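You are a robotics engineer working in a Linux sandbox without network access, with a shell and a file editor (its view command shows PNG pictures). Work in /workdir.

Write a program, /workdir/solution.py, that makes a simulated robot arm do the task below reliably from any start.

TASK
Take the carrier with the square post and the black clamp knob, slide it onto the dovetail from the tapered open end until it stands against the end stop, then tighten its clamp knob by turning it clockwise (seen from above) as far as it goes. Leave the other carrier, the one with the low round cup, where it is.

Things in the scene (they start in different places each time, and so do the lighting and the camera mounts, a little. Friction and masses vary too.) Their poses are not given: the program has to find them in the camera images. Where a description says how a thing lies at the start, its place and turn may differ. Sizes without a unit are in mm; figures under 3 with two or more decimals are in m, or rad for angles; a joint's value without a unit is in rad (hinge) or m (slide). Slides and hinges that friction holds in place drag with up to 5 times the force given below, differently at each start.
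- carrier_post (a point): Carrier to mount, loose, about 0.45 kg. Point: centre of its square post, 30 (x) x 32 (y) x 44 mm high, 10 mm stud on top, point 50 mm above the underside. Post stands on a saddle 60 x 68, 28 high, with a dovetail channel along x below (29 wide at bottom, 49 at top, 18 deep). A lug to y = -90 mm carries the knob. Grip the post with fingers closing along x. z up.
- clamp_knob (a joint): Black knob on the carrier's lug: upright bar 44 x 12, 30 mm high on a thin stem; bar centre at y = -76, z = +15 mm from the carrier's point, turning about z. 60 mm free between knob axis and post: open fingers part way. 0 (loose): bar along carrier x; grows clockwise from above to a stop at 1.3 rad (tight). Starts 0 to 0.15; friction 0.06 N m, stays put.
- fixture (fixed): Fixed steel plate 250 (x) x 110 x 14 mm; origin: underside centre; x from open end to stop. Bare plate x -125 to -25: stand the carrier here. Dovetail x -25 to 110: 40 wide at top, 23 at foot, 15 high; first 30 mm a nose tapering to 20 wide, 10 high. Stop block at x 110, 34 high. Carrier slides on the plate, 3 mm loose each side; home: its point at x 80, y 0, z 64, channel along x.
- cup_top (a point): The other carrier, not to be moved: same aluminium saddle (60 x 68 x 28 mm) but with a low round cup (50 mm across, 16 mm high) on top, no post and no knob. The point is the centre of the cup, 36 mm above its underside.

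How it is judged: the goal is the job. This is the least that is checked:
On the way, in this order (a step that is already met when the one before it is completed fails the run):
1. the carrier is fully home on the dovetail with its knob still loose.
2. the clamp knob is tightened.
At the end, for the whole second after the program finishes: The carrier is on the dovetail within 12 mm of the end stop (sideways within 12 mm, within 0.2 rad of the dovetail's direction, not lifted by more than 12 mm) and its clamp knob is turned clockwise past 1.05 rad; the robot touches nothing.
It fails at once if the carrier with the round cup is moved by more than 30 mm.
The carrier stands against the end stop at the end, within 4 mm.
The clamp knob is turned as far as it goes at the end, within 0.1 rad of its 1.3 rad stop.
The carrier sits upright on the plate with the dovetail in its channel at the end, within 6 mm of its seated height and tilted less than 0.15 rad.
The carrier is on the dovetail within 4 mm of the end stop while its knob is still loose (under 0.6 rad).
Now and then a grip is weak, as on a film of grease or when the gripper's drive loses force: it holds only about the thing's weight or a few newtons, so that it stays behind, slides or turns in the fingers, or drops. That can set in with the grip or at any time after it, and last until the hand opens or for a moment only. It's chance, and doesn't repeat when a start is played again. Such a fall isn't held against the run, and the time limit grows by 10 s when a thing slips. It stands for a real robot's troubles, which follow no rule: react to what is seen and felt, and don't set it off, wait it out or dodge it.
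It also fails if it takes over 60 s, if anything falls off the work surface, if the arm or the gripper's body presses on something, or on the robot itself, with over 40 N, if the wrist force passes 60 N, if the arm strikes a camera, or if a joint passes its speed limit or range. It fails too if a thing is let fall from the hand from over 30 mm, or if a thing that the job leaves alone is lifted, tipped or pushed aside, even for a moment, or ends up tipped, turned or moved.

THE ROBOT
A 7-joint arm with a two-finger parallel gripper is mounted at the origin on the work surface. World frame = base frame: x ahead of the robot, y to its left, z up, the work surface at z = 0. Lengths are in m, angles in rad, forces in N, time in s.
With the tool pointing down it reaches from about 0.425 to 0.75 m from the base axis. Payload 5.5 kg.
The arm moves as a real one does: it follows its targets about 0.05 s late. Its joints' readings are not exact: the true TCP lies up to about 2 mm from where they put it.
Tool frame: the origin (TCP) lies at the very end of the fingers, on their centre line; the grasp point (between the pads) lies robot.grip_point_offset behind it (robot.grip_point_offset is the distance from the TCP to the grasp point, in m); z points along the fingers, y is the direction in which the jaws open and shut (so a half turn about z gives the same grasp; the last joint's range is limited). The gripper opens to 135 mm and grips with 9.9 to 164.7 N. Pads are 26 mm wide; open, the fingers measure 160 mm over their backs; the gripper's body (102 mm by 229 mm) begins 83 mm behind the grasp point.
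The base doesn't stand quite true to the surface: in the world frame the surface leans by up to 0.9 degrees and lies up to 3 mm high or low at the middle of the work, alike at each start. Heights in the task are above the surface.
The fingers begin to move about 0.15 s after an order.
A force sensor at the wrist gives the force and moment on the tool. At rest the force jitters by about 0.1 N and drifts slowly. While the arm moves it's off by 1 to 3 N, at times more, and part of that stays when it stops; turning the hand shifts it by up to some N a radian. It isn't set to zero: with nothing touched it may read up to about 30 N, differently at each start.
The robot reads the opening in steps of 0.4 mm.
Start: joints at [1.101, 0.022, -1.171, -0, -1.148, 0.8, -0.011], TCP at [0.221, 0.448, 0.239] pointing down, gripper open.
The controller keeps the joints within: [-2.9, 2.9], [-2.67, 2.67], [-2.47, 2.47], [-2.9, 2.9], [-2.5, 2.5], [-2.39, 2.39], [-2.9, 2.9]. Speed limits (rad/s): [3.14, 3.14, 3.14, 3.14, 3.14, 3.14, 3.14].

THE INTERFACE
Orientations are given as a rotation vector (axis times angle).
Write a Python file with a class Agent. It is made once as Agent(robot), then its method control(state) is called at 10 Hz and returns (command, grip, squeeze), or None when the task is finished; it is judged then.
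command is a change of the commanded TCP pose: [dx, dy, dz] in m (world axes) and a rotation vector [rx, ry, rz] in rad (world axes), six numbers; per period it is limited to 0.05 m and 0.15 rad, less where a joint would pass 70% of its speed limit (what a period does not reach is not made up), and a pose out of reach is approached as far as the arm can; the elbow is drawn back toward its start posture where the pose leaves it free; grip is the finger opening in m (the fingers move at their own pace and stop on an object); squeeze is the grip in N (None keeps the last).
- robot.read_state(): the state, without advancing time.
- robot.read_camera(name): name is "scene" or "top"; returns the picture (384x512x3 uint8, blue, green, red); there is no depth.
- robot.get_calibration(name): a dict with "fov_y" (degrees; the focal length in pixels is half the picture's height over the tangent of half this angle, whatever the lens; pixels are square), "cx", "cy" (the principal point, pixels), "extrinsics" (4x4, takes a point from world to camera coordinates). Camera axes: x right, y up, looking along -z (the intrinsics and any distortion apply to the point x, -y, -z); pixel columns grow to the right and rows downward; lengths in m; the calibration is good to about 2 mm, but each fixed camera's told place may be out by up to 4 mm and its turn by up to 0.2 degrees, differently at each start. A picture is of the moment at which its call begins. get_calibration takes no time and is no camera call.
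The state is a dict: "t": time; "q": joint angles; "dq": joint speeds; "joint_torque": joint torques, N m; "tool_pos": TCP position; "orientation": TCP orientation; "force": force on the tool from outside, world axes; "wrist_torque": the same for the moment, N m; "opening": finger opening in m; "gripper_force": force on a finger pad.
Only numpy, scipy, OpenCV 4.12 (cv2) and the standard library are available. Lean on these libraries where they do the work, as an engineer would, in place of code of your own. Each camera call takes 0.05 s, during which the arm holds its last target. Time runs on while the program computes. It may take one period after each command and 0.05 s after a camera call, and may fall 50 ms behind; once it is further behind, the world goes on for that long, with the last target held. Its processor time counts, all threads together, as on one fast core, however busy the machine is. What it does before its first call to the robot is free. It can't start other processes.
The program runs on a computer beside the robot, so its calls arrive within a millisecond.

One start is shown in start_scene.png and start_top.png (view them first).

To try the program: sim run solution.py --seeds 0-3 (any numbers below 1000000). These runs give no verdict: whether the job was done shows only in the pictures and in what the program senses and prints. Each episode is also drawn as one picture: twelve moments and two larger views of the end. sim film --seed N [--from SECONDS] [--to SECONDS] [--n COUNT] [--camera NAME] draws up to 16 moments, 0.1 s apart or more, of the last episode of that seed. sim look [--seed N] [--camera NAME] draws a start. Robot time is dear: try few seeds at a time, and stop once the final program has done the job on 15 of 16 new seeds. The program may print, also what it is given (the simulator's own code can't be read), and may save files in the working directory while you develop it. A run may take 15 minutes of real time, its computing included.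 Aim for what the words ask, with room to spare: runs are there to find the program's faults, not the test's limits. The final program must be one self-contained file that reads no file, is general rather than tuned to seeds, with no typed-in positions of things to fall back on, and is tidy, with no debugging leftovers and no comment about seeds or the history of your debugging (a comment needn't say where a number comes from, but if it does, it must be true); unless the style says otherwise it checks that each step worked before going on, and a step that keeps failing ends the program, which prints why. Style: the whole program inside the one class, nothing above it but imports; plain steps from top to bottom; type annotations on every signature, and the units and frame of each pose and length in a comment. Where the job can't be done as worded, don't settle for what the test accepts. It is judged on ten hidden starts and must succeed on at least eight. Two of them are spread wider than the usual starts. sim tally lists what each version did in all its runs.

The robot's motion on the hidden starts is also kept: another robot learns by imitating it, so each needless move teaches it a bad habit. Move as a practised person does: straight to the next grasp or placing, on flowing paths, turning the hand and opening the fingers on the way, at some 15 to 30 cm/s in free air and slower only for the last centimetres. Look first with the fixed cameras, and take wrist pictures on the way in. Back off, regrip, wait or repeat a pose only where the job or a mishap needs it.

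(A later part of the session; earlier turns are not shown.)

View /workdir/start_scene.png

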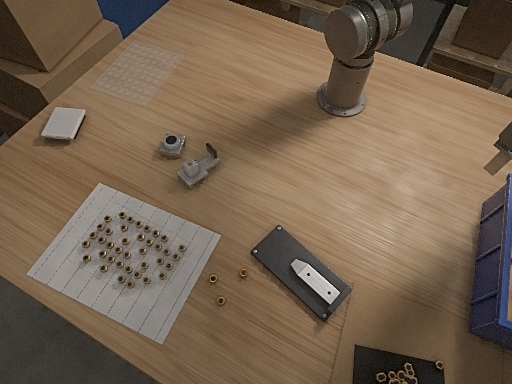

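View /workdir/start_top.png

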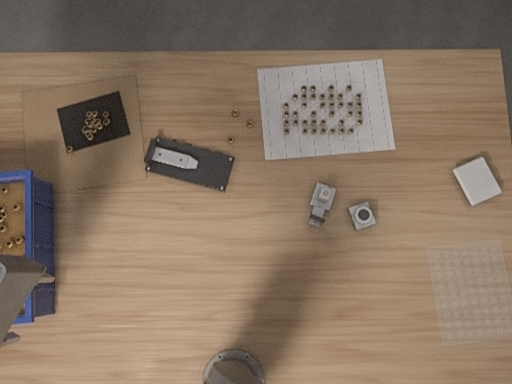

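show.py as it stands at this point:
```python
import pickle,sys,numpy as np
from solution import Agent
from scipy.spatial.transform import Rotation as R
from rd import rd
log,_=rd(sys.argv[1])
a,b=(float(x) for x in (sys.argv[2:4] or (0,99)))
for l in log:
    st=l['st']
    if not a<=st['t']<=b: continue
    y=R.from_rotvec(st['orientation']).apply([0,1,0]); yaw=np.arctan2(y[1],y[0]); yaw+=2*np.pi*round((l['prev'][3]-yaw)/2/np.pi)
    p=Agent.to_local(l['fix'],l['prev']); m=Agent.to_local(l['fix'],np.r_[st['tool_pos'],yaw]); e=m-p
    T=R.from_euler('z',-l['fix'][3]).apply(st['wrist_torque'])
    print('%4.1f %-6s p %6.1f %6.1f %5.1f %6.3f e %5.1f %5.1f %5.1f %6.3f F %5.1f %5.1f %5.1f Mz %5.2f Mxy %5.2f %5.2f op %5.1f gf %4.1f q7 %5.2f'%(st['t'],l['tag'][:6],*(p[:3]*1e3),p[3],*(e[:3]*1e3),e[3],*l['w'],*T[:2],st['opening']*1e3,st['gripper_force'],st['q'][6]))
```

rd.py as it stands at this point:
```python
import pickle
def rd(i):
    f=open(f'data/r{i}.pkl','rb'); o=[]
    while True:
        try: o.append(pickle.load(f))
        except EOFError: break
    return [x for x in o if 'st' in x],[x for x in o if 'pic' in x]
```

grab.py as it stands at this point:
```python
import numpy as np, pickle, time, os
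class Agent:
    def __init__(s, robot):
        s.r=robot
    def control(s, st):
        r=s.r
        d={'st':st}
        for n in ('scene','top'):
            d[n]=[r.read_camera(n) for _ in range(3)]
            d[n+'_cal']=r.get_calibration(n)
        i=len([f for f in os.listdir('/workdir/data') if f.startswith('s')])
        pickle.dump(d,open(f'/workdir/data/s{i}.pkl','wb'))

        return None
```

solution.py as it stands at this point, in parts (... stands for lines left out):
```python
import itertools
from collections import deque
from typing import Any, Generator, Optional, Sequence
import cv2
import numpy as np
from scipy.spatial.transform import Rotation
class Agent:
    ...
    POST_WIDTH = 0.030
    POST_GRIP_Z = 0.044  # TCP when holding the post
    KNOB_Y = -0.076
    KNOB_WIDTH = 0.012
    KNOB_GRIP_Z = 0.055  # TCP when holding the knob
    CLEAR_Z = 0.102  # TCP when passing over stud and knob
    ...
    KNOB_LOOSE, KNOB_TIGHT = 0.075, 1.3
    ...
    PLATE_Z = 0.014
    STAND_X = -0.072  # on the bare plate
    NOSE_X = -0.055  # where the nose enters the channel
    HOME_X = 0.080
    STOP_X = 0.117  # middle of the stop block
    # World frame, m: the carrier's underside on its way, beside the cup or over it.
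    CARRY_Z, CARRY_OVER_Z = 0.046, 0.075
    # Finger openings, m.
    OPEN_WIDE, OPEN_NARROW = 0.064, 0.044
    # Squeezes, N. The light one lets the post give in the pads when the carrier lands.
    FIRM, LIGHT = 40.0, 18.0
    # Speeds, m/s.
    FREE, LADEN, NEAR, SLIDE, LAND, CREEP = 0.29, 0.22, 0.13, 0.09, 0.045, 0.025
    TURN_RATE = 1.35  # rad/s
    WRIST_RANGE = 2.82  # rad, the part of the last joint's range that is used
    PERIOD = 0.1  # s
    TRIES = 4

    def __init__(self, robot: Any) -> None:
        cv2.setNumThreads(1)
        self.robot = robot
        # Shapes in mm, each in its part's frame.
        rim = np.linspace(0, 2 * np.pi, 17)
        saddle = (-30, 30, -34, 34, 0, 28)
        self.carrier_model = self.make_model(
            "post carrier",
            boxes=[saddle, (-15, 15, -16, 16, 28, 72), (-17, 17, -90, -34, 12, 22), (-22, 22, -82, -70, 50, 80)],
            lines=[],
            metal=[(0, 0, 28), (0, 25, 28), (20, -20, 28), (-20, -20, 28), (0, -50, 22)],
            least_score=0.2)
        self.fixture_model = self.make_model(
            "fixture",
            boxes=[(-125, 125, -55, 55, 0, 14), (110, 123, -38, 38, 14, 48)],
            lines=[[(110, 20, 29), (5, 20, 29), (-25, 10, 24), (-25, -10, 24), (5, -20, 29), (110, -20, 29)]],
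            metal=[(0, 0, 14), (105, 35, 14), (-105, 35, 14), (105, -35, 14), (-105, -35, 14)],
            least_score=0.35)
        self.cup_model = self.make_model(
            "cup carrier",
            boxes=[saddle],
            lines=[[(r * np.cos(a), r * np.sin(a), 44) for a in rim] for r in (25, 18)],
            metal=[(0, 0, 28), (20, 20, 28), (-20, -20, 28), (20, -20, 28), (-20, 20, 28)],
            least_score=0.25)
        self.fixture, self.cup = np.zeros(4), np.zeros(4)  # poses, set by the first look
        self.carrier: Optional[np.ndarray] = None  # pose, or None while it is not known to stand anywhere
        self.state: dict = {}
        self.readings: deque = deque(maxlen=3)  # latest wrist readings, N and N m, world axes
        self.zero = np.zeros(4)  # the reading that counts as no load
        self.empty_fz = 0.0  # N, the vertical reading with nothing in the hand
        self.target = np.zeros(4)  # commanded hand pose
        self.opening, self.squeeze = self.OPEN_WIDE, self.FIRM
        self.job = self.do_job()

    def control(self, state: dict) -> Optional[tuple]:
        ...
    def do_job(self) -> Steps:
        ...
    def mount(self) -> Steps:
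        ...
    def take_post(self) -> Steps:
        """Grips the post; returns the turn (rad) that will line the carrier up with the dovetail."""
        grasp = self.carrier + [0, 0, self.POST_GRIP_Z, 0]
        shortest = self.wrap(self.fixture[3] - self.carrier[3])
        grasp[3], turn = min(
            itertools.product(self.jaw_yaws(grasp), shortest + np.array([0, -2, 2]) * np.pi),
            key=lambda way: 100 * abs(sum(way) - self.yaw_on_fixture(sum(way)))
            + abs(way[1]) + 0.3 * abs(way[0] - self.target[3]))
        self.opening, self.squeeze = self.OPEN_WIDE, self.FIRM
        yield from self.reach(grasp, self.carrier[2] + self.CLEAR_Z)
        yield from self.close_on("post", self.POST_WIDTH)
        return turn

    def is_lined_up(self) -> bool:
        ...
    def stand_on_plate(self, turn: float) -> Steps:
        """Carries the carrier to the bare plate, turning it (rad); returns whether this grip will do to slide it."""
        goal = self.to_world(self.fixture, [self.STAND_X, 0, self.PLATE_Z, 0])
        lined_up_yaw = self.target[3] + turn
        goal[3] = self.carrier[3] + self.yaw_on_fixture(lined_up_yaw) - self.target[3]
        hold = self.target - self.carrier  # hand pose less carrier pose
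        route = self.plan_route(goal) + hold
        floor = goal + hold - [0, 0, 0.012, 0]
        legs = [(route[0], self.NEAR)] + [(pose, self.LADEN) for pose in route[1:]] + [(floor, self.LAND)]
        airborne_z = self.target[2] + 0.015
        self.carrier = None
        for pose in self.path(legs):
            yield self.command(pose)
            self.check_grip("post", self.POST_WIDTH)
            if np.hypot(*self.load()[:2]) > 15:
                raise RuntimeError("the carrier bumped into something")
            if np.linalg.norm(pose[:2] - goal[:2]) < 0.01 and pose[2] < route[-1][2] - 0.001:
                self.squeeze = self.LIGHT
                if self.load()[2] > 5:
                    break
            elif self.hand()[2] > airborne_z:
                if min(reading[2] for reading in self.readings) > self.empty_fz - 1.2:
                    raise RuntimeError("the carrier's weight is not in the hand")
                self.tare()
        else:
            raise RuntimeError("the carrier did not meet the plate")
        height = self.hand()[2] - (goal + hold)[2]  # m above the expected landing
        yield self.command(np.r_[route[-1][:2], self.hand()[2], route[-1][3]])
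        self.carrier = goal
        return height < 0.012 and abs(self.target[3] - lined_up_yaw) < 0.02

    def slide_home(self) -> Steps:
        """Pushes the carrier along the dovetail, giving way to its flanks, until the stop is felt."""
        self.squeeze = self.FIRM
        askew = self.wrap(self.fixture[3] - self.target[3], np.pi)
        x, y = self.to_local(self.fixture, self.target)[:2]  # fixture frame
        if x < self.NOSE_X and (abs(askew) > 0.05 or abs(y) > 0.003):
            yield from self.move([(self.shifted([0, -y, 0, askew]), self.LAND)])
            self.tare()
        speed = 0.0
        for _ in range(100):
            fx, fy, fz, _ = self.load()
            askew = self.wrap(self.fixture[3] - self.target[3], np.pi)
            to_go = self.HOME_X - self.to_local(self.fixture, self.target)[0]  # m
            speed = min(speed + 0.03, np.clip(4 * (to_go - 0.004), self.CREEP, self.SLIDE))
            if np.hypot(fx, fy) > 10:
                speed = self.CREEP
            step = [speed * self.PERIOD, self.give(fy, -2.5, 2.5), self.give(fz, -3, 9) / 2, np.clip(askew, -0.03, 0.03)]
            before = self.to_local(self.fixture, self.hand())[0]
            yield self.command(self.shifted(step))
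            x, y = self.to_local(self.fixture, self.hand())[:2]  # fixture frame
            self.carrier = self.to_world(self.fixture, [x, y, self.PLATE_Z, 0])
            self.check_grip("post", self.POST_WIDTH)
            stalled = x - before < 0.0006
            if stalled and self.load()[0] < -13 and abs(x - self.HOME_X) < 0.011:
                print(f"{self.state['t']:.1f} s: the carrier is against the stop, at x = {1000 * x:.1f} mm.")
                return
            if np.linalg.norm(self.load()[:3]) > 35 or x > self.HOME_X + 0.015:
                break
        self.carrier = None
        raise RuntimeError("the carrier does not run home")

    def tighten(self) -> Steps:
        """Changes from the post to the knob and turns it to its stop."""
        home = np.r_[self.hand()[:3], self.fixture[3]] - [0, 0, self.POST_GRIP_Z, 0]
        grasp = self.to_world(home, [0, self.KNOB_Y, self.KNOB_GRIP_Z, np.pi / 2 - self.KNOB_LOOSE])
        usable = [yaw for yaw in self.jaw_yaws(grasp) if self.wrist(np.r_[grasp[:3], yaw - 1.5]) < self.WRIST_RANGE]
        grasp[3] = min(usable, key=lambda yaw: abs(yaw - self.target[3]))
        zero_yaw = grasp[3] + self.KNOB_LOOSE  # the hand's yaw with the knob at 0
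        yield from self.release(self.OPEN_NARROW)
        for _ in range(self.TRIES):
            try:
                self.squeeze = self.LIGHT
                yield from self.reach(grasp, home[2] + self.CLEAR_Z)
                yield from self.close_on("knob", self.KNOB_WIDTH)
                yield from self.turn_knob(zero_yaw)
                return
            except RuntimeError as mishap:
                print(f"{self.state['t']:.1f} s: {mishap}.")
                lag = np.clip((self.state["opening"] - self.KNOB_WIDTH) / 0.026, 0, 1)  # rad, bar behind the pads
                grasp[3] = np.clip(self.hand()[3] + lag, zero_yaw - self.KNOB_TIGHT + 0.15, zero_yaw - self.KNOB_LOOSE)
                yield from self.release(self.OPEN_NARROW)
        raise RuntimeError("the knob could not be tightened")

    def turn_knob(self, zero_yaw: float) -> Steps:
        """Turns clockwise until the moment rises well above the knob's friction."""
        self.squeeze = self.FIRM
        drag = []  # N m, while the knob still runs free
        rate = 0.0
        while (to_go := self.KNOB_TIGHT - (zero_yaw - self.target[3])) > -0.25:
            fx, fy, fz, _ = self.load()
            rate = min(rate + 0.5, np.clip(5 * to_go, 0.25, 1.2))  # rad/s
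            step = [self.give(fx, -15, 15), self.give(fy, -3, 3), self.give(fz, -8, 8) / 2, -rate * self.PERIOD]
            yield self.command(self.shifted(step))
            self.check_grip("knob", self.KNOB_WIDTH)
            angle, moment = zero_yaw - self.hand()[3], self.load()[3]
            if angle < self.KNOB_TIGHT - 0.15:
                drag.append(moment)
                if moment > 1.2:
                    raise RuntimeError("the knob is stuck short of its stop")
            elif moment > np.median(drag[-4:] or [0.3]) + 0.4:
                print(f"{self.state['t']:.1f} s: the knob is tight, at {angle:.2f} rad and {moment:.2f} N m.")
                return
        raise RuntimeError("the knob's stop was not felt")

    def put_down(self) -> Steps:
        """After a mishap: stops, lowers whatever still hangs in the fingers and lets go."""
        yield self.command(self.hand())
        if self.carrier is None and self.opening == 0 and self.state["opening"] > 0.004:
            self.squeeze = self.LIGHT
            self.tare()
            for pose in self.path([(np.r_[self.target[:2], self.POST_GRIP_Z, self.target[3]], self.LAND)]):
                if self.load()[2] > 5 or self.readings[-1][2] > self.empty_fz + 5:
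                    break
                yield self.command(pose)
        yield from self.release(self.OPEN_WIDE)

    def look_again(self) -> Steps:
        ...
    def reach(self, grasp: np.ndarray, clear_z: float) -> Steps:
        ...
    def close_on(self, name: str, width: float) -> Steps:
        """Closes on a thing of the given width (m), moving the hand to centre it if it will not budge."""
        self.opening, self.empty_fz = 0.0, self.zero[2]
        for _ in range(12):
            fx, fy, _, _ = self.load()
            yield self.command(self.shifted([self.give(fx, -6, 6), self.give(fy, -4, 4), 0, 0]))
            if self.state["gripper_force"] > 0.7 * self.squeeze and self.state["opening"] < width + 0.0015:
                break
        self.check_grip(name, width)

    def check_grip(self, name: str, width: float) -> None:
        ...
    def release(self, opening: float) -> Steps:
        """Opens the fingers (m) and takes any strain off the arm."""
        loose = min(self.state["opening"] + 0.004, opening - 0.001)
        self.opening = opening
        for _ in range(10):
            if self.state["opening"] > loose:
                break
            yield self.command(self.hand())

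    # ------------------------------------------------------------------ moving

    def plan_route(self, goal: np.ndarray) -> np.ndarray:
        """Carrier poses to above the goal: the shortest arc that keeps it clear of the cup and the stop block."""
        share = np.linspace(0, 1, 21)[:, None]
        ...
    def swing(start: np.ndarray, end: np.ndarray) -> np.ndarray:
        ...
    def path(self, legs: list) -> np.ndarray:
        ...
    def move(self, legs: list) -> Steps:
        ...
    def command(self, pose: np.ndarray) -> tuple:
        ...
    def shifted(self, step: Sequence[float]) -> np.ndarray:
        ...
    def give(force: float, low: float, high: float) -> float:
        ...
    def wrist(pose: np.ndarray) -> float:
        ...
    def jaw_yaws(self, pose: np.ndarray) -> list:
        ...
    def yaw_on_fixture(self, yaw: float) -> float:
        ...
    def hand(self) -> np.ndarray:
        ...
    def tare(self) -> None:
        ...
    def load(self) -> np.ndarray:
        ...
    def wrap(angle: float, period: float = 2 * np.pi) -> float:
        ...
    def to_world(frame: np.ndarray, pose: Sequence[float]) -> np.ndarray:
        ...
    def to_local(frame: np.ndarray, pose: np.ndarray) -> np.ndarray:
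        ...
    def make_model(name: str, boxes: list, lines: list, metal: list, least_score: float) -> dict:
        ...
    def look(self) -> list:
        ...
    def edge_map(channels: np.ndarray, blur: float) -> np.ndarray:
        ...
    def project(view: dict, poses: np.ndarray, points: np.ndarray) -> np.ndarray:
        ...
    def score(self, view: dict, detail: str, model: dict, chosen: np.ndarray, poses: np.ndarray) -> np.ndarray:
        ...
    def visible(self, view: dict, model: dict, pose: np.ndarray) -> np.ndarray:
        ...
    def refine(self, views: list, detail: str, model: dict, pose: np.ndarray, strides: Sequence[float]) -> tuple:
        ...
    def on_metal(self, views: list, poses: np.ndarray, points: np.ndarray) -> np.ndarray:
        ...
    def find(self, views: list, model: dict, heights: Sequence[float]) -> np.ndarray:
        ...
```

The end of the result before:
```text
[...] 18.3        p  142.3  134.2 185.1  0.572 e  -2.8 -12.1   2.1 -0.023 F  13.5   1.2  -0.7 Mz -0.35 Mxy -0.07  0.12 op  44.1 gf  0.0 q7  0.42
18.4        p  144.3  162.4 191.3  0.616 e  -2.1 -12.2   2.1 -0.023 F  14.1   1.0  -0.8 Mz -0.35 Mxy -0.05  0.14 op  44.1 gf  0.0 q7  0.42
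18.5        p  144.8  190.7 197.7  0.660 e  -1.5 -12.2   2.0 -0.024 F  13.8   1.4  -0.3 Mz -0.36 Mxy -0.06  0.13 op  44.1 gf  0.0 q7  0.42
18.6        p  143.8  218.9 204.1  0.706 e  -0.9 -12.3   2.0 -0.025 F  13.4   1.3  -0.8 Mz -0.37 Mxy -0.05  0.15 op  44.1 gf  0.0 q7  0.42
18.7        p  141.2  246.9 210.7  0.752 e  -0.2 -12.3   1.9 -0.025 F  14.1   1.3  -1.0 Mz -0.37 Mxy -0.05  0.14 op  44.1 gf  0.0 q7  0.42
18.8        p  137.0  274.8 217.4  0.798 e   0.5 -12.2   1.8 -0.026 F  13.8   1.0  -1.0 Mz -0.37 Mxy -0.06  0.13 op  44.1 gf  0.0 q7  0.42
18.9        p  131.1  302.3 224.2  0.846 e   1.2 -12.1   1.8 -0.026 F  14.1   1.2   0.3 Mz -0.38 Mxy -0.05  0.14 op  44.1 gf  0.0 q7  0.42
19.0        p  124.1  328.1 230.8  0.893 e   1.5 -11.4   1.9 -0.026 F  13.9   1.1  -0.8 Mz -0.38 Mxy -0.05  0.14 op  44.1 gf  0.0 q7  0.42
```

```bash
cd /workdir; cat > force1.py <<'E'
    def slide_home(s):
        if not hasattr(s,'once'):
            s.once=1; yield s.command(s.shifted([.003,0,0,0])); s.carrier=None; raise RuntimeError('forced')
        yield from super().slide_home()
E
bash mk.sh force1.py; sim run dev.py --seeds 7; python3 show.py 1 9.8 10.8;python3 show.py 1 15 19
```

```text
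seed 7: ran (31.22 s, 2.32 s of it while the program computed)
  peaks (forces smoothed over 0.04 s; joint_speed as a share of its limit): {'wrist_N': 42.24, 'joint_speed': 0.22}
  printed:
    log 1
    10.0 s: forced.
    15.5 s: the carrier does not run home.
    20.9 s: the carrier does not run home.
    26.4 s: the carrier does not run home.
    Giving up: the carrier could not be brought home.
    done at 27.35
    final carrier in fixture [-69.4  -1.9  14.  -19.7] cup moved [0. 0.]
seed 7 drawn, picture: /workdir/pics/film_28_7.png
1 run
 9.8 stand_ p  -72.0    0.0  61.5  0.000 e   0.5  -0.7   5.4 -0.000 F  -0.7   4.1  14.4 Mz  0.01 Mxy  0.50  0.04 op  29.8 gf 18.0 q7  0.54
 9.9 slide_ p  -72.0    0.0  66.9  0.000 e   0.7  -1.0  -0.5 -0.000 F  -1.7   2.3  27.6 Mz -0.00 Mxy  0.45  0.39 op  29.8 gf 18.0 q7  0.54
10.0 put_do p  -69.0    0.0  66.9  0.000 e  -1.1  -0.7  -0.5 -0.001 F  -3.3  -0.5  16.5 Mz -0.02 Mxy -0.20  0.87 op  29.8 gf 18.0 q7  0.55
10.1 releas p  -70.1   -0.7  66.4 -0.001 e   0.9   0.1  -0.0 -0.000 F   0.0   0.0   0.0 Mz  0.00 Mxy  0.30  0.83 op  29.8 gf 18.0 q7  0.55
10.2 releas p  -69.2   -0.6  66.4 -0.001 e   0.1  -0.1  -0.0  0.000 F   0.1   1.6  -0.4 Mz -0.01 Mxy  0.74  0.82 op  29.8 gf 18.0 q7  0.55
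10.3 move   p  -69.1   -0.6  66.4 -0.001 e   0.4  -0.3  -0.5  0.000 F   3.5  -2.3 -17.8 Mz  0.02 Mxy -0.14  0.09 op  34.3 gf  0.0 q7  0.55
10.4 move   p  -69.1   -0.6  70.8 -0.001 e   0.8  -0.9  -3.6  0.000 F   3.4  -1.9 -18.2 Mz  0.01 Mxy -0.08  0.13 op  51.6 gf  0.0 q7  0.55
10.5 move   p  -69.1   -0.6  81.8 -0.001 e   1.5  -2.0  -7.1 -0.000 F   3.1  -1.8 -17.4 Mz  0.01 Mxy -0.10  0.11 op  62.6 gf  0.0 q7  0.55
10.6 move   p  -69.1   -0.6  99.4 -0.001 e   0.8  -0.9 -11.8 -0.000 F   3.1  -0.8 -18.0 Mz  0.02 Mxy -0.03  0.16 op  63.7 gf  0.0 q7  0.55
10.7 move   p  -66.4    1.9 119.5  0.006 e  -0.8  -1.8 -12.5 -0.004 F   3.1  -1.1 -17.8 Mz  0.01 Mxy -0.07  0.16 op  64.1 gf  0.0 q7  0.55
15.1 close_ p  -70.1   -0.0  58.0 -0.007 e   0.5   0.1   0.6  0.001 F   0.1  -0.1   0.5 Mz -0.00 Mxy -0.06  0.15 op  64.1 gf  0.0 q7  0.55
15.2 close_ p  -70.1   -0.0  58.0 -0.007 e   0.6   0.0   0.6  0.001 F   0.1  -0.0   0.2 Mz -0.01 Mxy -0.05  0.16 op  59.6 gf  0.0 q7  0.55
15.3 close_ p  -70.1   -0.0  58.0 -0.007 e   0.6  -0.1   0.6  0.001 F   0.0  -0.0   0.3 Mz -0.01 Mxy -0.05  0.16 op  42.2 gf  0.0 q7  0.55
15.4 slide_ p  -70.1   -0.0  58.0 -0.007 e   0.6  -0.2   0.6  0.000 F   0.6   0.2  -1.0 Mz  0.01 Mxy  0.00 -0.02 op  29.8 gf 39.9 q7  0.55
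15.5 put_do p  -67.1   -0.0  58.0  0.000 e  -2.5  -0.3   0.5 -0.007 F  -5.7  10.4  50.2 Mz -0.00 Mxy  2.45  1.40 op  29.8 gf 39.9 q7  0.55
15.6 releas p  -69.5   -0.3  58.5 -0.007 e   0.2  -0.3   0.0 -0.000 F   0.0   0.0   0.0 Mz -0.02 Mxy  1.81  0.80 op  29.8 gf 39.9 q7  0.55
15.7 releas p  -69.4   -0.6  58.5 -0.007 e  -0.1  -0.2  -0.1 -0.000 F   3.5  -1.0 -12.9 Mz  0.05 Mxy  1.57 -0.24 op  29.8 gf 18.0 q7  0.55
15.8 move   p  -69.4   -0.8  58.5 -0.007 e  -0.0  -0.1  -0.4 -0.000 F   4.7  -9.3 -40.6 Mz -0.00 Mxy -0.22 -0.06 op  34.3 gf  0.0 q7  0.55
15.9 move   p  -69.4   -0.8  62.9 -0.007 e  -0.0  -0.1  -4.8 -0.000 F   2.8  -7.2 -42.1 Mz -0.01 Mxy  0.00  0.18 op  52.0 gf  0.0 q7  0.55
16.0 move   p  -69.4   -0.8  73.9 -0.007 e   0.9  -1.6 -10.1 -0.001 F   3.2  -8.2 -41.1 Mz  0.00 Mxy -0.13  0.12 op  62.6 gf  0.0 q7  0.55
16.1 move   p  -69.4   -0.8  91.5 -0.007 e   0.1  -0.3 -13.4 -0.001 F   2.5  -7.3 -41.8 Mz -0.00 Mxy -0.02  0.17 op  63.7 gf  0.0 q7  0.55
16.2 move   p  -68.2    0.3 112.6 -0.004 e  -1.0  -1.6 -13.3 -0.004 F   3.2  -8.3 -41.2 Mz -0.00 Mxy -0.07  0.13 op  64.1 gf  0.0 q7  0.55
16.3 move   p  -62.3    5.8 130.4  0.011 e  -4.1  -5.3 -10.8 -0.013 F   2.8  -8.5 -41.5 Mz -0.01 Mxy -0.12  0.19 op  64.1 gf  0.0 q7  0.55
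16.4 move   p  -50.5   17.3 143.9  0.042 e  -7.0  -7.8  -7.9 -0.020 F   2.8  -8.6 -41.0 Mz -0.00 Mxy -0.10  0.19 op  64.1 gf  0.0 q7  0.55
16.5 move   p  -33.8   34.5 153.5  0.087 e  -8.6 -10.0  -5.4 -0.026 F   2.5  -8.8 -39.9 Mz -0.01 Mxy -0.09  0.16 op  64.1 gf  0.0 q7  0.55
16.6 move   p  -15.1   55.3 161.1  0.140 e  -9.0 -11.5  -4.5 -0.029 F   2.9  -7.8 -40.7 Mz -0.01 Mxy -0.07  0.14 op  64.1 gf  0.0 q7  0.55
16.7 move   p    2.3   77.1 168.8  0.194 e  -8.2 -11.7  -4.6 -0.029 F   3.9  -8.7 -41.1 Mz -0.01 Mxy -0.07  0.13 op  64.1 gf  0.0 q7  0.55
16.8 move   p   18.5   99.8 176.5  0.248 e  -7.4 -12.1  -4.7 -0.029 F   3.3  -8.6 -41.8 Mz -0.01 Mxy -0.07  0.12 op  64.1 gf  0.0 q7  0.55
16.9 move   p   33.4  123.4 184.3  0.303 e  -6.7 -12.5  -4.7 -0.029 F   2.8  -8.9 -41.3 Mz -0.01 Mxy -0.07  0.14 op  64.1 gf  0.0 q7  0.55
17.0 move   p   47.0  147.7 192.2  0.358 e  -5.9 -12.8  -4.7 -0.030 F   3.3  -8.2 -41.7 Mz -0.02 Mxy -0.08  0.13 op  64.1 gf  0.0 q7  0.55
17.1 move   p   59.1  172.8 200.1  0.413 e  -5.2 -13.1  -4.7 -0.030 F   3.9  -8.6 -41.5 Mz -0.02 Mxy -0.08  0.12 op  64.1 gf  0.0 q7  0.55
17.2 move   p   69.8  198.5 208.1  0.469 e  -4.4 -13.4  -4.7 -0.030 F   3.4  -8.6 -40.0 Mz -0.02 Mxy -0.07  0.13 op  64.1 gf  0.0 q7  0.55
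17.3 move   p   79.0  224.7 216.1  0.526 e  -3.6 -13.7  -4.7 -0.031 F   2.5  -8.9 -40.9 Mz -0.02 Mxy -0.07  0.14 op  64.1 gf  0.0 q7  0.55
17.4 move   p   86.6  251.4 224.3  0.582 e  -2.7 -13.9  -4.7 -0.031 F   2.9  -8.0 -40.7 Mz -0.03 Mxy -0.07  0.14 op  64.1 gf  0.0 q7  0.55
17.5 move   p   92.3  275.3 231.5  0.633 e  -1.8 -12.5  -4.2 -0.028 F   2.7  -7.8 -41.9 Mz -0.04 Mxy -0.05  0.14 op  64.1 gf  0.0 q7  0.55
17.6 move   p   95.9  292.3 236.6  0.669 e  -0.8  -9.2  -3.1 -0.021 F   3.3  -7.6 -41.0 Mz -0.04 Mxy -0.03  0.15 op  64.1 gf  0.0 q7  0.55
17.7 move   p   97.5  301.1 239.3  0.688 e  -0.1  -5.3  -1.8 -0.013 F   3.0  -8.1 -41.4 Mz -0.04 Mxy -0.03  0.15 op  64.1 gf  0.0 q7  0.55
17.8 reach  p   97.9  303.4 240.0  0.693 e   0.3  -1.9  -0.5 -0.006 F   0.4   0.1   0.0 Mz -0.01 Mxy -0.03  0.16 op  64.1 gf  0.0 q7  0.55
18.4 reach  p   97.0  298.1 238.0  0.681 e   0.8   4.2   2.4  0.009 F  -0.1   0.6   0.2 Mz  0.00 Mxy  0.02  0.15 op  64.1 gf  0.0 q7  0.55
18.5 reach  p   94.4  284.7 233.0  0.653 e   0.3   8.9   7.2  0.018 F   0.2  -0.2   1.8 Mz  0.00 Mxy -0.03  0.09 op  64.1 gf  0.0 q7  0.55
18.6 reach  p   89.7  263.4 225.0  0.608 e  -0.2  12.9  10.8  0.025 F  -0.3  -0.0   0.0 Mz  0.00 Mxy  0.01  0.18 op  64.1 gf  0.0 q7  0.55
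18.7 reach  p   82.9  237.1 215.1  0.551 e   1.5  15.0  12.4  0.030 F  -0.1   0.4   0.0 Mz  0.00 Mxy -0.03  0.12 op  64.1 gf  0.0 q7  0.55
18.8 reach  p   74.6  211.2 205.3  0.496 e   2.4  14.6  12.3  0.029 F   0.1  -0.8   0.9 Mz  0.00 Mxy -0.05  0.14 op  64.1 gf  0.0 q7  0.55
18.9 reach  p   64.9  185.7 195.6  0.440 e   3.3  14.3  12.3  0.029 F   0.5   0.2   0.0 Mz  0.00 Mxy -0.05  0.14 op  64.1 gf  0.0 q7  0.55
```

```bash
cd /workdir; python3 - <<'E'
from rd import rd
import numpy as np
np.set_printoptions(linewidth=200,suppress=True,precision=2)
log,_=rd(1)
for a,b in((14.5,15.9),(20.5,21.1),(26,26.6)):
  L=[l for l in log if a<l['st']['t']<b]; q0=L[-5]['st']['q']
  for l in L: st=l['st']; print('%.2f'%st['t'],l['tag'][:5],(st['q']-q0)*1000,st['joint_torque'].round(1),st['force'].round(1),(st['tool_pos']-l['prev'][:3])*1000)
  print()
E
```

```text
14.58 reach [  0.36 -17.7   52.17   0.   -21.45  47.65  -1.62] [-10.9 -14.8  25.2  -4.1   8.7  -5.1   1. ] [ 2.7 -7.9  0.1] [-0.35  0.4   9.27]
14.68 reach [  0.37 -11.12  30.26   0.01 -13.81  27.97  -1.07] [-10.3 -15.3  25.8  -4.1   8.7  -4.9   0.9] [ 2.  -7.7  0.5] [-0.48  0.36  6.94]
14.78 reach [ 0.37 -5.68 13.78  0.01 -7.36 12.93 -0.7 ] [-10.9 -15.9  26.2  -4.2   8.5  -4.8   0.9] [ 1.6 -7.8  0.4] [-0.46  0.37  4.48]
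14.88 reach [ 0.36 -2.22  4.04  0.02 -3.19  3.89 -0.46] [-11.7 -16.   26.3  -4.2   8.4  -4.7   0.9] [ 2.2 -7.9  0.6] [-0.36  0.41  2.36]
14.98 close [ 0.37 -0.8   0.2   0.02 -1.3   0.25 -0.3 ] [-12.4 -16.   26.1  -4.3   8.3  -4.6   0.9] [ 2.3 -8.1  0.4] [-0.2   0.47  0.93]
15.08 close [ 0.37 -0.64 -0.37  0.02 -0.77 -0.35 -0.2 ] [-13.  -16.2  26.1  -4.4   8.3  -4.6   0.8] [ 2.3 -7.8  0.9] [-0.02  0.55  0.6 ]
15.18 close [ 0.36 -0.63 -0.37  0.02 -0.59 -0.35 -0.13] [-13.7 -16.5  25.9  -4.4   8.4  -4.6   0.9] [ 2.2 -7.8  0.6] [0.07 0.58 0.61]
15.28 close [ 0.37 -0.63 -0.37  0.01 -0.41 -0.35 -0.09] [-14.4 -16.8  25.5  -4.5   8.3  -4.6   0.9] [ 2.2 -7.9  0.7] [0.16 0.61 0.63]
15.38 slide [ 0.08 -0.64 -0.36  0.02 -0.19 -0.36 -0.01] [-12.3 -17.2  24.9  -4.5   8.4  -4.4   0.9] [ 2.  -7.3 -0.6] [0.33 0.53 0.65]
15.48 put_d [0. 0. 0. 0. 0. 0. 0.] [ 9.4  6.8 39.  -4.6 10.7 -2.8  0.2] [ -9.1 -11.8  50.6] [-0.14 -2.48  0.5 ]
15.58 relea [-0.05  0.39  0.4   0.03  0.37 -0.12  0.01] [-14.3 -22.   29.5  -4.5   8.6  -2.9   0.8] [-6.2 -9.3 41.9] [0.35 0.13 0.02]
15.68 relea [-0.39  0.45  0.31  0.1   0.63 -0.2  -0.03] [-11.2 -11.   33.9  -4.5   8.5  -2.6   1.1] [-4.6 -6.  29. ] [ 0.16 -0.09 -0.06]
15.78 move [-0.4   1.05  0.16  0.03  0.95 -0.39 -0.  ] [-11.6 -16.   34.3  -4.6   8.5  -2.3   1. ] [ 3.8 -6.2  1.2] [ 0.05 -0.03 -0.37]
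15.88 move [-0.42  1.2   0.22  0.01  1.04 -0.34  0.34] [-10.6 -32.5  60.7  -4.6   4.4   3.3   1. ] [ 1.3 -7.7 -0.2] [ 0.08 -0.04 -4.81]

20.52 close [ 0.14 -0.    0.    0.01 -0.15  0.   -0.07] [-11.8 -16.3  26.1  -5.6   8.3  -4.6   0.9] [ 2.  -7.7  1.1] [0.1  0.3  0.61]
20.62 close [0. 0. 0. 0. 0. 0. 0.] [-11.7 -16.6  26.   -5.6   8.3  -4.7   0.9] [ 1.9 -7.9  1.1] [0.2  0.26 0.62]
20.72 close [-0.02 -0.    0.    0.    0.16  0.    0.04] [-11.8 -16.7  25.6  -5.7   8.3  -4.5   0.9] [ 1.8 -7.8  0.9] [0.28 0.29 0.63]
20.82 slide [-0.03 -0.01  0.01  0.01  0.28  0.02  0.08] [-11.6 -17.1  25.2  -5.8   8.4  -4.3   1. ] [ 1.2 -7.8  3. ] [0.34 0.31 0.64]
20.92 put_d [-0.02  0.63  0.38 -0.02  0.48  0.34  0.09] [11.8  7.2 38.9 -5.8 10.9 -2.9 -0.9] [ -9.2 -11.7  51.2] [-0.12 -2.65  0.5 ]
21.02 relea [-0.04  1.04  0.8   0.    0.97  0.22 -0.27] [-13.6 -23.   29.3  -5.8   8.3  -3.1   0.3] [-5.6 -9.8 41.4] [0.41 0.16 0.03]

26.05 close [ 0.02 -0.   -0.    0.   -0.16 -0.   -0.  ] [-11.7 -16.5  26.   -6.9   8.4  -4.6   0.9] [ 2.  -7.6  0.7] [0.2  0.26 0.62]
26.15 close [0. 0. 0. 0. 0. 0. 0.] [-11.7 -16.8  25.6  -7.    8.3  -4.5   1.1] [ 1.9 -7.6  0.7] [0.28 0.29 0.63]
26.25 slide [ 0.   -0.01  0.    0.    0.14  0.02  0.4 ] [-11.5 -17.1  25.1  -7.1   8.3  -4.5   0.9] [ 1.3 -8.   1.2] [0.35 0.32 0.64]
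26.35 put_d [-0.    0.63  0.37 -0.02  0.31  0.35  0.49] [11.9  7.1 38.9 -7.2 10.8 -3.  -0.9] [ -9.6 -12.   51.1] [-0.14 -2.66  0.5 ]
26.45 relea [-0.02  1.03  0.8   0.01  0.79  0.22  0.05] [-13.7 -23.2  29.   -7.1   8.3  -3.1   0.3] [-5.6 -9.7 41.3] [0.41 0.17 0.03]
26.55 relea [-0.26  1.09  0.73  0.07  0.89  0.09  0.02] [ -9.8 -10.3  34.3  -7.1   8.9  -2.6   1.2] [-2.6 -5.6 29.7] [ 0.09 -0.07 -0.06]
```

```bash
cd /workdir; cat > marg.py <<'E'
import os; os.environ['OPENBLAS_NUM_THREADS']='1'
import pickle,numpy as np,time,glob,sys
from solution import Agent
from rd import rd
np.set_printoptions(suppress=True,precision=3,linewidth=200)
class Rb:
    def __init__(s,d): s.d=d
    def read_camera(s,n): return s.d[n][0]
    def get_calibration(s,n): return s.d[n][1]
class A(Agent):
    def refine(s,v,d,m,p,st):
        r=super().refine(v,d,m,p,st)
        if d=='coarse': s.fits.append(r)
        return r
def test(name,pic,fix):
    a=A(Rb(pic)); a.fits=[]; t=time.process_time(); v=a.look()
    try: a.find(v,a.carrier_model,[0,.007,.014])
    except LookupError: pass
    a.fits.sort(key=lambda f:-f[0]); b=a.fits[0]
    oth=[f[0] for f in a.fits if np.hypot(*(f[1]-b[1])[:2])>.02 or np.cos(f[1][3]-b[1][3])<.9]
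    print(name,'%.2f other %.2f'%(b[0],max(oth+[0])),a.to_local(fix,b[1])*[1e3,1e3,1e3,1],'%.2fs'%(time.process_time()-t))
if len(sys.argv)<2:
  for i in (0,1,2,3):
    log,pics=pickle.load(open(f'data/run{i}.pkl','rb'))
    for p in pics: test(f'run{i}',p,log[-1]['fix'])
for i in sys.argv[1:] or (0,1):
    for p in rd(i)[1]: test(f'r{i} {p["t"]:.1f}',p['pic'],p['fix'])
E
python3 marg.py
```

```text
run0 0.19 other 0.17 [10.598 10.272  7.     1.59 ] 0.65s
run1 0.32 other 0.15 [-600.464    5.921    7.       1.402] 0.28s
run1 0.22 other 0.18 [79.64  -2.307 14.     0.012] 0.27s
run1 0.22 other 0.18 [79.64  -2.307 14.    -0.005] 0.26s
run2 0.32 other 0.20 [-581.536  -37.499    0.       2.699] 0.42s
run2 0.27 other 0.19 [80.231 -2.342 14.    -0.002] 0.41s
run2 0.27 other 0.20 [80.231 -2.342 14.    -0.002] 0.38s
run3 0.31 other 0.18 [-311.782   66.003    0.      -0.886] 0.42s
run3 0.30 other 0.18 [-310.692   65.103    0.      -0.933] 0.34s
run3 0.19 other 0.15 [82.146  1.039  7.     0.045] 0.43s
r0 0.0 0.30 other 0.18 [-723.5    -78.189    0.       0.951] 0.46s
r0 19.3 0.27 other 0.19 [80.226  2.24  14.     0.035] 0.39s
r0 19.3 0.27 other 0.19 [80.226  2.24  14.     0.035] 0.38s
r1 0.0 0.30 other 0.18 [-723.5    -78.189    0.       0.951] 0.46s
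r1 12.3 0.33 other 0.25 [-68.39   -0.264  14.     -0.015] 0.39s
r1 17.8 0.34 other 0.24 [-69.212  -1.415  14.      0.001] 0.40s
r1 23.2 0.33 other 0.23 [-69.212  -1.415  14.     -0.015] 0.40s
r1 29.1 0.33 other 0.24 [-69.047  -2.401  14.     -0.015] 0.41s
r1 29.1 0.33 other 0.23 [-69.047  -2.401  14.     -0.015] 0.40s
```

```bash
cd /workdir; python3 - <<'E'
s=open('solution.py').read()
def rep(a,b):
    global s
    assert s.count(a)==1,a
    s=s.replace(a,b)
rep('''    # Squeezes, N. The light one lets the post give in the pads when the carrier lands.
    FIRM, LIGHT = 40.0, 18.0''','''    # Squeezes, N. Under the light one the pads slip before the arm can press hard on the plate.
    FIRM, LIGHT = 40.0, 15.0''')
rep("0.29, 0.22, 0.13, 0.09, 0.045, 0.025","0.29, 0.22, 0.13, 0.09, 0.06, 0.025")
rep("self.opening, self.squeeze = self.OPEN_WIDE, self.FIRM\n        self.job","self.opening, self.squeeze = self.OPEN_WIDE, self.LIGHT\n        self.job")
rep("        self.opening, self.squeeze = self.OPEN_WIDE, self.FIRM\n","        self.opening = self.OPEN_WIDE\n")
rep('''        floor = goal + hold - [0, 0, 0.012, 0]
        legs = [(route[0], self.NEAR)] + [(pose, self.LADEN) for pose in route[1:]] + [(floor, self.LAND)]
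        airborne_z = self.target[2] + 0.015
        self.carrier = None
''','''        landing, margin = goal + hold, np.array([0, 0, 0.01, 0])
        legs = [(route[0], self.NEAR), *((pose, self.LADEN) for pose in route[1:]),
                (landing + margin, self.LAND), (landing - 1.5 * margin, self.CREEP)]
        airborne_z = self.target[2] + 0.015
        self.carrier, self.squeeze = None, self.FIRM
''')
rep('''        height = self.hand()[2] - (goal + hold)[2]  # m above the expected landing
        yield self.command(np.r_[route[-1][:2], self.hand()[2], route[-1][3]])
        self.carrier = goal
        return height < 0.012 and abs(self.target[3] - lined_up_yaw) < 0.02
''','''        self.carrier = goal
        sagged = self.hand()[2] - landing[2] > 0.012
        return not sagged and abs(landing[3] - lined_up_yaw) < 0.02
''')
rep('''        self.squeeze = self.FIRM
        askew = self.wrap(self.fixture[3] - self.target[3], np.pi)
''','''        yield self.command(np.r_[self.target[:2], self.hand()[2] + 0.002, self.target[3]])
        askew = self.wrap(self.fixture[3] - self.target[3], np.pi)
''')
rep('''            yield from self.move([(self.shifted([0, -y, 0, askew]), self.LAND)])
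            self.tare()
''','''            yield from self.move([(self.shifted([0, -y, 0, askew]), self.LAND)])
''')
rep('''                speed = self.CREEP
''','''                speed = self.CREEP
            self.squeeze = self.FIRM if to_go < 0.02 else self.LIGHT
''')
rep('''            if np.linalg.norm(self.load()[:3]) > 35 or x > self.HOME_X + 0.015:''','''            if np.hypot(*self.load()[:2]) > 26 or abs(self.load()[2]) > 45 or x > self.HOME_X + 0.015:''')
rep('''                self.squeeze = self.LIGHT
                yield from self.reach(grasp, home''','''                yield from self.reach(grasp, home''')
rep('''        self.squeeze = self.FIRM
        drag = []''','''        drag = []''')
rep('''            step = [self.give(fx, -15, 15), self.give(fy, -3, 3), self.give(fz, -8, 8) / 2, -rate * self.PERIOD]
            yield self.command(self.shifted(step))
''','''            if to_go > 0.45:
                shift = [self.give(fx, -12, 12), self.give(fy, -6, 6)]
            else:
                self.squeeze, shift = self.FIRM, [0, 0]
            yield self.command(self.shifted([*shift, 0, -rate * self.PERIOD]))
''')
rep("            fx, fy, fz, _ = self.load()\n            rate","            fx, fy, _, _ = self.load()\n            rate")
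rep("or [0.3]) + 0.4:","or [0.3]) + 0.35:")
rep('''        yield self.command(self.hand())
        if self.carrier is None and self.opening == 0 and self.state["opening"] > 0.004:
            self.squeeze = self.LIGHT
            self.tare()
            for pose in self.path([(np.r_[self.target[:2], self.POST_GRIP_Z, self.target[3]], self.LAND)]):
                if self.load()[2] > 5 or self.readings[-1][2] > self.empty_fz + 5:
                    break
''','''        self.squeeze = self.LIGHT
        yield self.command(self.hand() + [0, 0, 0.002, 0])
        if self.carrier is None and self.opening == 0:
            for pose in self.path([(np.r_[self.target[:2], self.POST_GRIP_Z, self.target[3]], self.LAND)]):
                if self.state["opening"] < 0.004 or self.readings[-1][2] > self.empty_fz + 3:
                    break
''')
rep('''        self.opening, self.empty_fz = 0.0, self.zero[2]
''','''        self.opening, self.squeeze, self.empty_fz = 0.0, self.LIGHT, self.zero[2]
''')
rep('''        """Opens the fingers (m) and takes any strain off the arm."""
        loose = min(self.state["opening"] + 0.004, opening - 0.001)
        self.opening = opening
        for _ in range(10):
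            if self.state["opening"] > loose:
                break
            yield self.command(self.hand())
''','''        """Opens the fingers (m), holding still until they are off the thing."""
        held_at = self.hand()
        loose = min(self.state["opening"] + 0.003, opening - 0.001)
        self.opening = opening
        for _ in range(10):
            if self.state["opening"] > loose:
                break
            yield self.command(self.target)
        self.readings.clear()
        yield self.command(held_at)
''')
rep("least_score=0.2)","least_score=0.17)")
open('solution.py','w').write(s)
E
bash mk.sh force1.py; sim run dev.py --seeds 7; python3 show.py 2 9.3 10.8;python3 show.py 2 15 23
```

```bash
cd /workdir; cat > grab.py <<'E'
import pickle
class Agent:
    def __init__(s, robot): s.r=robot
    def control(s, st):
        d={'st':st}
        for n in ('scene','top'):
            d[n]=[s.r.read_camera(n)]; d[n+'_cal']=s.r.get_calibration(n)
        i=20
        while True:
            try: f=open(f'/workdir/data/s{i}.pkl','xb'); break
            except FileExistsError: i+=1
        pickle.dump(d,f); f.close(); print(i)
E
sim run grab.py --seeds 20-49 | grep -A2 ^seed | grep -v peaks | tr '\n' ' ' | head -c 300; cat > marg2.py <<'E'
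import os; os.environ['OPENBLAS_NUM_THREADS']='1'
import sys; sys.argv=['x','0']
import io,contextlib
with contextlib.redirect_stdout(io.StringIO()): from marg import *
for i in range(50):
    d=pickle.load(open(f'data/s{i}.pkl','rb')); a=A(Rb({n:(d[n][0],d[n+'_cal']) for n in('top','scene')})); v=a.look(); o=[]
    for m in (a.fixture_model,a.cup_model,a.carrier_model):
        a.fits=[]; p=a.find(v,m,[0.]); a.fits.sort(key=lambda f:-f[0]); b=a.fits[0]
        oth=[f for f in a.fits if np.hypot(*(f[1]-b[1])[:2])>.02 or (np.cos(f[1][3]-b[1][3])<.9 and m is not a.cup_model)]+[(0,np.zeros(4))]
        o.append('%5.2f %5.2f %5.2f [%.2f/%.2f]'%(p[0],p[1],p[3],b[0],oth[0][0]))
    print(i,*o,oth[0][1],sep=' | ')
E
python3 marg2.py
```

```text
seed 7: stopped at 10.57 s: the program stopped with an error, or used up its computing time (10.57 s, 0.47 s of it while the program computed)
  peaks (forces smoothed over 0.04 s; joint_speed as a share of its limit): {'wrist_N': 30.67, 'joint_speed': 0.22}
  printed:
    Traceback (most recent call last):
      File "/workdir/dev.py", line 572, in control
        s.log.append(dict(st=st,tag=tag,prev=prev,w=s.load(),fix=s.fixture,sq=s.squeeze,op=s.opening,efz=s.empty_fz,cup=s.cup))
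                                                    ~~~~~~^^
      File "/workdir/dev.py", line 405, in load
        change = self.readings[-1] - self.zero
                 ~~~~~~~~~~~~~^^^^
    IndexError: deque index out of range
    log 2
    10.1 s: forced.
seed 7 drawn, picture: /workdir/pics/film_29_7.png
1 run
 9.4 stand_ p  -72.6   -0.4  81.8  0.001 e  -2.8  -1.7   5.9  0.002 F  -0.4   0.7   0.5 Mz  0.01 Mxy  0.04  0.11 op  30.2 gf 14.9 q7  0.53
 9.5 stand_ p  -72.0    0.0  76.1  0.000 e  -1.4   0.7   5.7 -0.000 F  -0.7   1.5   0.2 Mz  0.01 Mxy  0.14  0.18 op  30.2 gf 14.9 q7  0.54
 9.6 stand_ p  -72.0    0.0  71.0  0.000 e  -0.7   0.4   5.5 -0.001 F   0.3   0.7   0.3 Mz -0.01 Mxy  0.02  0.14 op  30.2 gf 14.9 q7  0.54
 9.7 stand_ p  -72.0    0.0  66.9  0.000 e   0.0  -0.5   5.5 -0.001 F  -0.2   0.4   0.7 Mz  0.00 Mxy  0.01  0.15 op  30.2 gf 14.9 q7  0.54
 9.8 stand_ p  -72.0    0.0  63.8  0.000 e   0.4  -0.8   5.0 -0.000 F  -0.4   0.3   0.6 Mz  0.01 Mxy  0.01  0.15 op  30.2 gf 14.9 q7  0.54
 9.9 stand_ p  -72.0    0.0  61.3  0.000 e   0.3  -0.5   3.6 -0.000 F  -0.0   0.3   0.4 Mz  0.00 Mxy  0.03  0.15 op  30.2 gf 14.9 q7  0.54
10.0 slide_ p  -72.0    0.0  58.8  0.000 e   0.6  -0.8   5.2 -0.000 F  -3.6   4.5  35.1 Mz  0.02 Mxy  0.98  0.78 op  29.8 gf 15.0 q7  0.54
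10.1 put_do p  -69.0    0.0  58.8  0.000 e  -1.1  -1.0   3.9 -0.001 F  -7.4  -0.2  34.8 Mz -0.03 Mxy -0.14  1.78 op  29.8 gf 15.0 q7  0.55
10.2 put_do p  -70.1   -1.0  64.7 -0.001 e   1.1  -0.0  -2.5 -0.000 F   0.4   0.8   0.2 Mz  0.00 Mxy  0.04  0.05 op  29.8 gf 15.0 q7  0.55
10.3 put_do p  -70.1   -1.0  63.5 -0.001 e   1.2  -0.3  -1.2 -0.000 F   0.0   0.4   0.2 Mz -0.00 Mxy -0.02  0.12 op  29.8 gf 15.0 q7  0.55
10.4 releas p  -70.1   -1.0  60.5 -0.001 e   1.2  -0.3   1.5 -0.000 F  -3.1   5.0  35.4 Mz  0.00 Mxy  1.03  0.70 op  29.8 gf 15.0 q7  0.55
10.5 releas p  -70.1   -1.0  60.5 -0.001 e   1.2  -0.3   1.5 -0.000 F  -2.8   4.1  34.8 Mz -0.03 Mxy  0.81  0.60 op  29.8 gf 15.0 q7  0.55
```

```text
seed 20: ran (1.4 s)   printed: -- seed 21: ran (1.4 s)   printed: -- seed 22: ran (1.4 s)   printed: -- seed 23: ran (1.4 s)   printed: -- seed 24: ran (1.4 s)   printed: -- seed 25: ran (1.4 s)   printed: -- seed 26: ran (1.4 s)   printed: -- seed 27: ran (1.4 s)   printed: -- seed 28: ran (1.4 s)0 |  0.55  0.14  1.28 [0.54/0.43] |  0.51 -0.17  4.21 [0.44/0.37] |  0.40 -0.44  2.57 [0.30/0.18] | [0.736 0.362 0.    3.484]
1 |  0.45  0.18  1.84 [0.60/0.49] |  0.51 -0.19  5.03 [0.46/0.00] |  0.46 -0.46  2.91 [0.25/0.16] | [0.435 0.186 0.    3.322]
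2 |  0.61  0.06  1.44 [0.64/0.50] |  0.49 -0.35  4.74 [0.46/0.00] |  0.39 -0.17  5.96 [0.36/0.14] | [0.61  0.091 0.    2.88 ]
3 |  0.49  0.21  1.32 [0.61/0.50] |  0.49 -0.15  4.59 [0.48/0.00] |  0.48 -0.40  0.12 [0.32/0.15] | [ 0.784 -0.214  0.     6.219]
4 |  0.40  0.18  1.62 [0.63/0.51] |  0.49 -0.18  4.75 [0.48/0.00] |  0.49 -0.35  2.70 [0.26/0.19] | [0.397 0.191 0.    3.192]
5 |  0.64  0.17  1.32 [0.60/0.45] |  0.51 -0.21  4.70 [0.47/0.00] |  0.46 -0.36  2.53 [0.28/0.16] | [0.635 0.193 0.    2.782]
6 |  0.57  0.12  1.50 [0.57/0.46] |  0.55 -0.41  4.96 [0.44/0.00] |  0.45 -0.26  1.21 [0.31/0.22] | [ 0.501 -0.28   0.     4.272]
7 |  0.65  0.20  1.73 [0.57/0.49] |  0.48 -0.35  4.66 [0.47/0.00] |  0.52 -0.10  5.06 [0.32/0.21] | [ 0.469 -0.112  0.     2.063]
8 |  0.46  0.13  1.74 [0.61/0.50] |  0.45 -0.37  1.27 [0.41/0.00] |  0.61 -0.08  5.74 [0.37/0.19] | [ 0.607 -0.084  0.     1.097]
9 |  0.50  0.27  1.41 [0.61/0.47] |  0.45 -0.20  1.46 [0.48/0.00] |  0.46 -0.46  2.36 [0.30/0.17] | [0.499 0.279 0.    2.98 ]
10 |  0.39  0.23  1.29 [0.61/0.47] |  0.52 -0.39  4.46 [0.46/0.35] |  0.51 -0.04  5.92 [0.34/0.21] | [0.424 0.311 0.    5.907]
11 |  0.64  0.18  1.43 [0.58/0.45] |  0.50 -0.20  4.77 [0.48/0.00] |  0.55 -0.42  2.80 [0.32/0.17] | [ 0.569 -0.37   0.     5.826]
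12 |  0.62  0.05  1.36 [0.58/0.45] |  0.54 -0.16  4.90 [0.47/0.00] |  0.43 -0.21  0.17 [0.31/0.15] | [0.634 0.145 0.    6.169]
13 |  0.58  0.27  1.37 [0.62/0.47] |  0.50 -0.19  1.46 [0.46/0.00] |  0.51 -0.31  4.06 [0.32/0.20] | [0.579 0.288 0.    2.832]
14 |  0.61  0.15  1.30 [0.58/0.45] |  0.52 -0.31  1.81 [0.46/0.00] |  0.52 -0.09  0.54 [0.33/0.20] | [ 0.548 -0.139  0.     3.568]
15 |  0.52  0.10  1.48 [0.60/0.49] |  0.54 -0.19  5.02 [0.44/0.00] |  0.42 -0.21  0.68 [0.31/0.18] | [ 0.45  -0.25   0.     3.749]
16 |  0.54  0.10  1.79 [0.58/0.48] |  0.53 -0.36  1.38 [0.44/0.00] |  0.51 -0.22  4.18 [0.32/0.14] | [0.472 0.557 0.    1.687]
17 |  0.54  0.09  1.49 [0.54/0.46] |  0.54 -0.39  4.64 [0.44/0.00] |  0.40 -0.27  1.19 [0.28/0.18] | [ 0.453 -0.293  0.     4.189]
18 |  0.56  0.04  1.32 [0.59/0.46] |  0.49 -0.37  1.95 [0.44/0.00] |  0.58 -0.30  2.29 [0.32/0.19] | [0.578 0.125 0.    6.119]
19 |  0.50  0.17  1.31 [0.60/0.47] |  0.48 -0.32  4.70 [0.50/0.00] |  0.58 -0.22  3.36 [0.33/0.16] | [0.505 0.204 0.    2.766]
20 |  0.50  0.04  1.59 [0.59/0.47] |  0.51 -0.38  1.43 [0.44/0.00] |  0.40 -0.25  2.59 [0.35/0.15] | [0.486 0.073 0.    3.061]
21 |  0.40  0.22  1.34 [0.58/0.46] |  0.52 -0.16  1.70 [0.49/0.00] |  0.58 -0.29  4.23 [0.36/0.17] | [ 0.53  -0.263  0.     1.195]
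22 |  0.49  0.14  1.66 [0.57/0.45] |  0.44 -0.37  4.36 [0.44/0.00] |  0.52 -0.23  5.25 [0.31/0.21] | [ 0.471 -0.261  0.     2.259]
23 |  0.47  0.14  1.33 [0.57/0.46] |  0.55 -0.35  4.64 [0.49/0.00] |  0.60 -0.19  4.41 [0.26/0.17] | [ 0.729 -0.108  0.     4.679]
24 |  0.54  0.09  1.58 [0.59/0.50] |  0.53 -0.19  4.48 [0.48/0.00] |  0.44 -0.29  0.84 [0.33/0.22] | [ 0.483 -0.331  0.     3.829]
25 |  0.61 -0.00  1.47 [0.58/0.43] |  0.53 -0.19  1.55 [0.46/0.00] |  0.57 -0.37  2.27 [0.26/0.15] | [ 0.602 -0.334  0.     5.267]
26 |  0.60  0.16  1.70 [0.57/0.48] |  0.54 -0.40  4.69 [0.41/0.00] |  0.51 -0.07  6.09 [0.28/0.12] | [0.586 0.183 0.    3.175]
27 |  0.47  0.11  1.49 [0.58/0.48] |  0.48 -0.26  1.60 [0.45/0.00] |  0.42 -0.38  0.93 [0.34/0.17] | [0.468 0.146 0.    2.98 ]
28 |  0.39  0.22  1.63 [0.60/0.47] |  0.52 -0.32  4.99 [0.46/0.00] |  0.43 -0.06  0.99 [0.33/0.14] | [0.377 0.252 0.    3.125]
29 |  0.49  0.16  1.43 [0.57/0.46] |  0.44 -0.20  4.63 [0.46/0.00] |  0.46 -0.32  4.48 [0.30/0.16] | [0.488 0.174 0.    2.946]
30 |  0.46  0.20  1.29 [0.58/0.45] |  0.48 -0.21  1.71 [0.46/0.00] |  0.40 -0.40  0.73 [0.37/0.22] | [0.478 0.283 0.    6.071]
31 |  0.54  0.12  1.55 [0.54/0.46] |  0.53 -0.19  5.22 [0.48/0.00] |  0.47 -0.31  3.82 [0.33/0.22] | [ 0.439 -0.264  0.     0.543]
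32 |  0.60  0.09  1.42 [0.57/0.45] |  0.50 -0.23  4.17 [0.47/0.00] |  0.51 -0.37  5.17 [0.34/0.16] | [0.598 0.126 0.    2.896]
33 |  0.57  0.02  1.46 [0.60/0.49] |  0.49 -0.39  1.43 [0.46/0.00] |  0.40 -0.24  2.16 [0.30/0.14] | [ 0.57   0.109  0.    -0.033]
34 |  0.41  0.21  1.66 [0.57/0.45] |  0.54 -0.34  1.60 [0.45/0.00] |  0.51 -0.06  5.80 [0.33/0.15] | [0.531 0.563 0.    4.877]
35 |  0.57  0.07  1.84 [0.57/0.45] |  0.63 -0.23  1.52 [0.40/0.29] |  0.50 -0.35  2.87 [0.31/0.14] | [0.554 0.098 0.    3.289]
36 |  0.55  0.12  1.69 [0.59/0.48] |  0.48 -0.18  4.85 [0.48/0.00] |  0.38 -0.42  1.07 [0.30/0.15] | [0.537 0.158 0.    3.125]
37 |  0.42  0.10  1.51 [0.59/0.48] |  0.48 -0.17  1.76 [0.46/0.00] |  0.56 -0.30  2.89 [0.30/0.18] | [ 0.566 -0.251  0.     5.924]
38 |  0.52  0.11  1.65 [0.58/0.49] |  0.48 -0.38  1.36 [0.45/0.00] |  0.62 -0.28  5.46 [0.32/0.18] | [0.736 0.359 0.    3.418]
39 |  0.45  0.08  1.45 [0.56/0.45] |  0.52 -0.37  1.38 [0.44/0.00] |  0.62 -0.30  3.50 [0.29/0.15] | [0.448 0.116 0.    2.946]
40 |  0.53  0.12  1.30 [0.55/0.44] |  0.49 -0.35  4.37 [0.44/0.00] |  0.43 -0.20  1.50 [0.28/0.15] | [ 0.481 -0.207  0.     4.581]
41 |  0.55  0.23  1.77 [0.59/0.49] |  0.52 -0.38  5.20 [0.45/0.00] |  0.62 -0.26  0.16 [0.32/0.17] | [ 0.613 -0.259  0.     1.766]
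42 |  0.64  0.22  1.69 [0.58/0.49] |  0.47 -0.15  2.10 [0.50/0.00] |  0.51 -0.28  0.96 [0.36/0.13] | [0.626 0.248 0.    3.142]
43 |  0.50  0.10  1.78 [0.61/0.49] |  0.47 -0.21  5.21 [0.47/0.00] |  0.50 -0.34  4.83 [0.30/0.18] | [0.484 0.131 0.    3.258]
44 |  0.56  0.01  1.85 [0.60/0.47] |  0.45 -0.19  1.75 [0.47/0.00] |  0.56 -0.40  5.63 [0.36/0.14] | [0.191 0.601 0.    0.245]
45 |  0.46  0.12  1.64 [0.58/0.46] |  0.53 -0.10  1.88 [0.48/0.00] |  0.49 -0.26  5.06 [0.33/0.19] | [0.446 0.156 0.    3.125]
46 |  0.41  0.18  1.76 [0.56/0.47] |  0.46 -0.39  5.19 [0.44/0.00] |  0.59 -0.29  5.00 [0.31/0.18] | [0.738 0.362 0.    3.634]
47 |  0.53  0.07  1.34 [0.60/0.48] |  0.58 -0.17  1.60 [0.48/0.00] |  0.48 -0.34  5.33 [0.33/0.17] | [0.739 0.37  0.    3.534]
48 |  0.56  0.17  1.69 [0.58/0.47] |  0.51 -0.35  1.50 [0.46/0.00] |  0.63 -0.22  4.82 [0.30/0.14] | [0.543 0.182 0.    3.142]
49 |  0.57  0.16  1.65 [0.57/0.45] |  0.54 -0.22  4.93 [0.48/0.00] |  0.52 -0.47  5.59 [0.37/0.13] | [0.56  0.192 0.    3.127]
```

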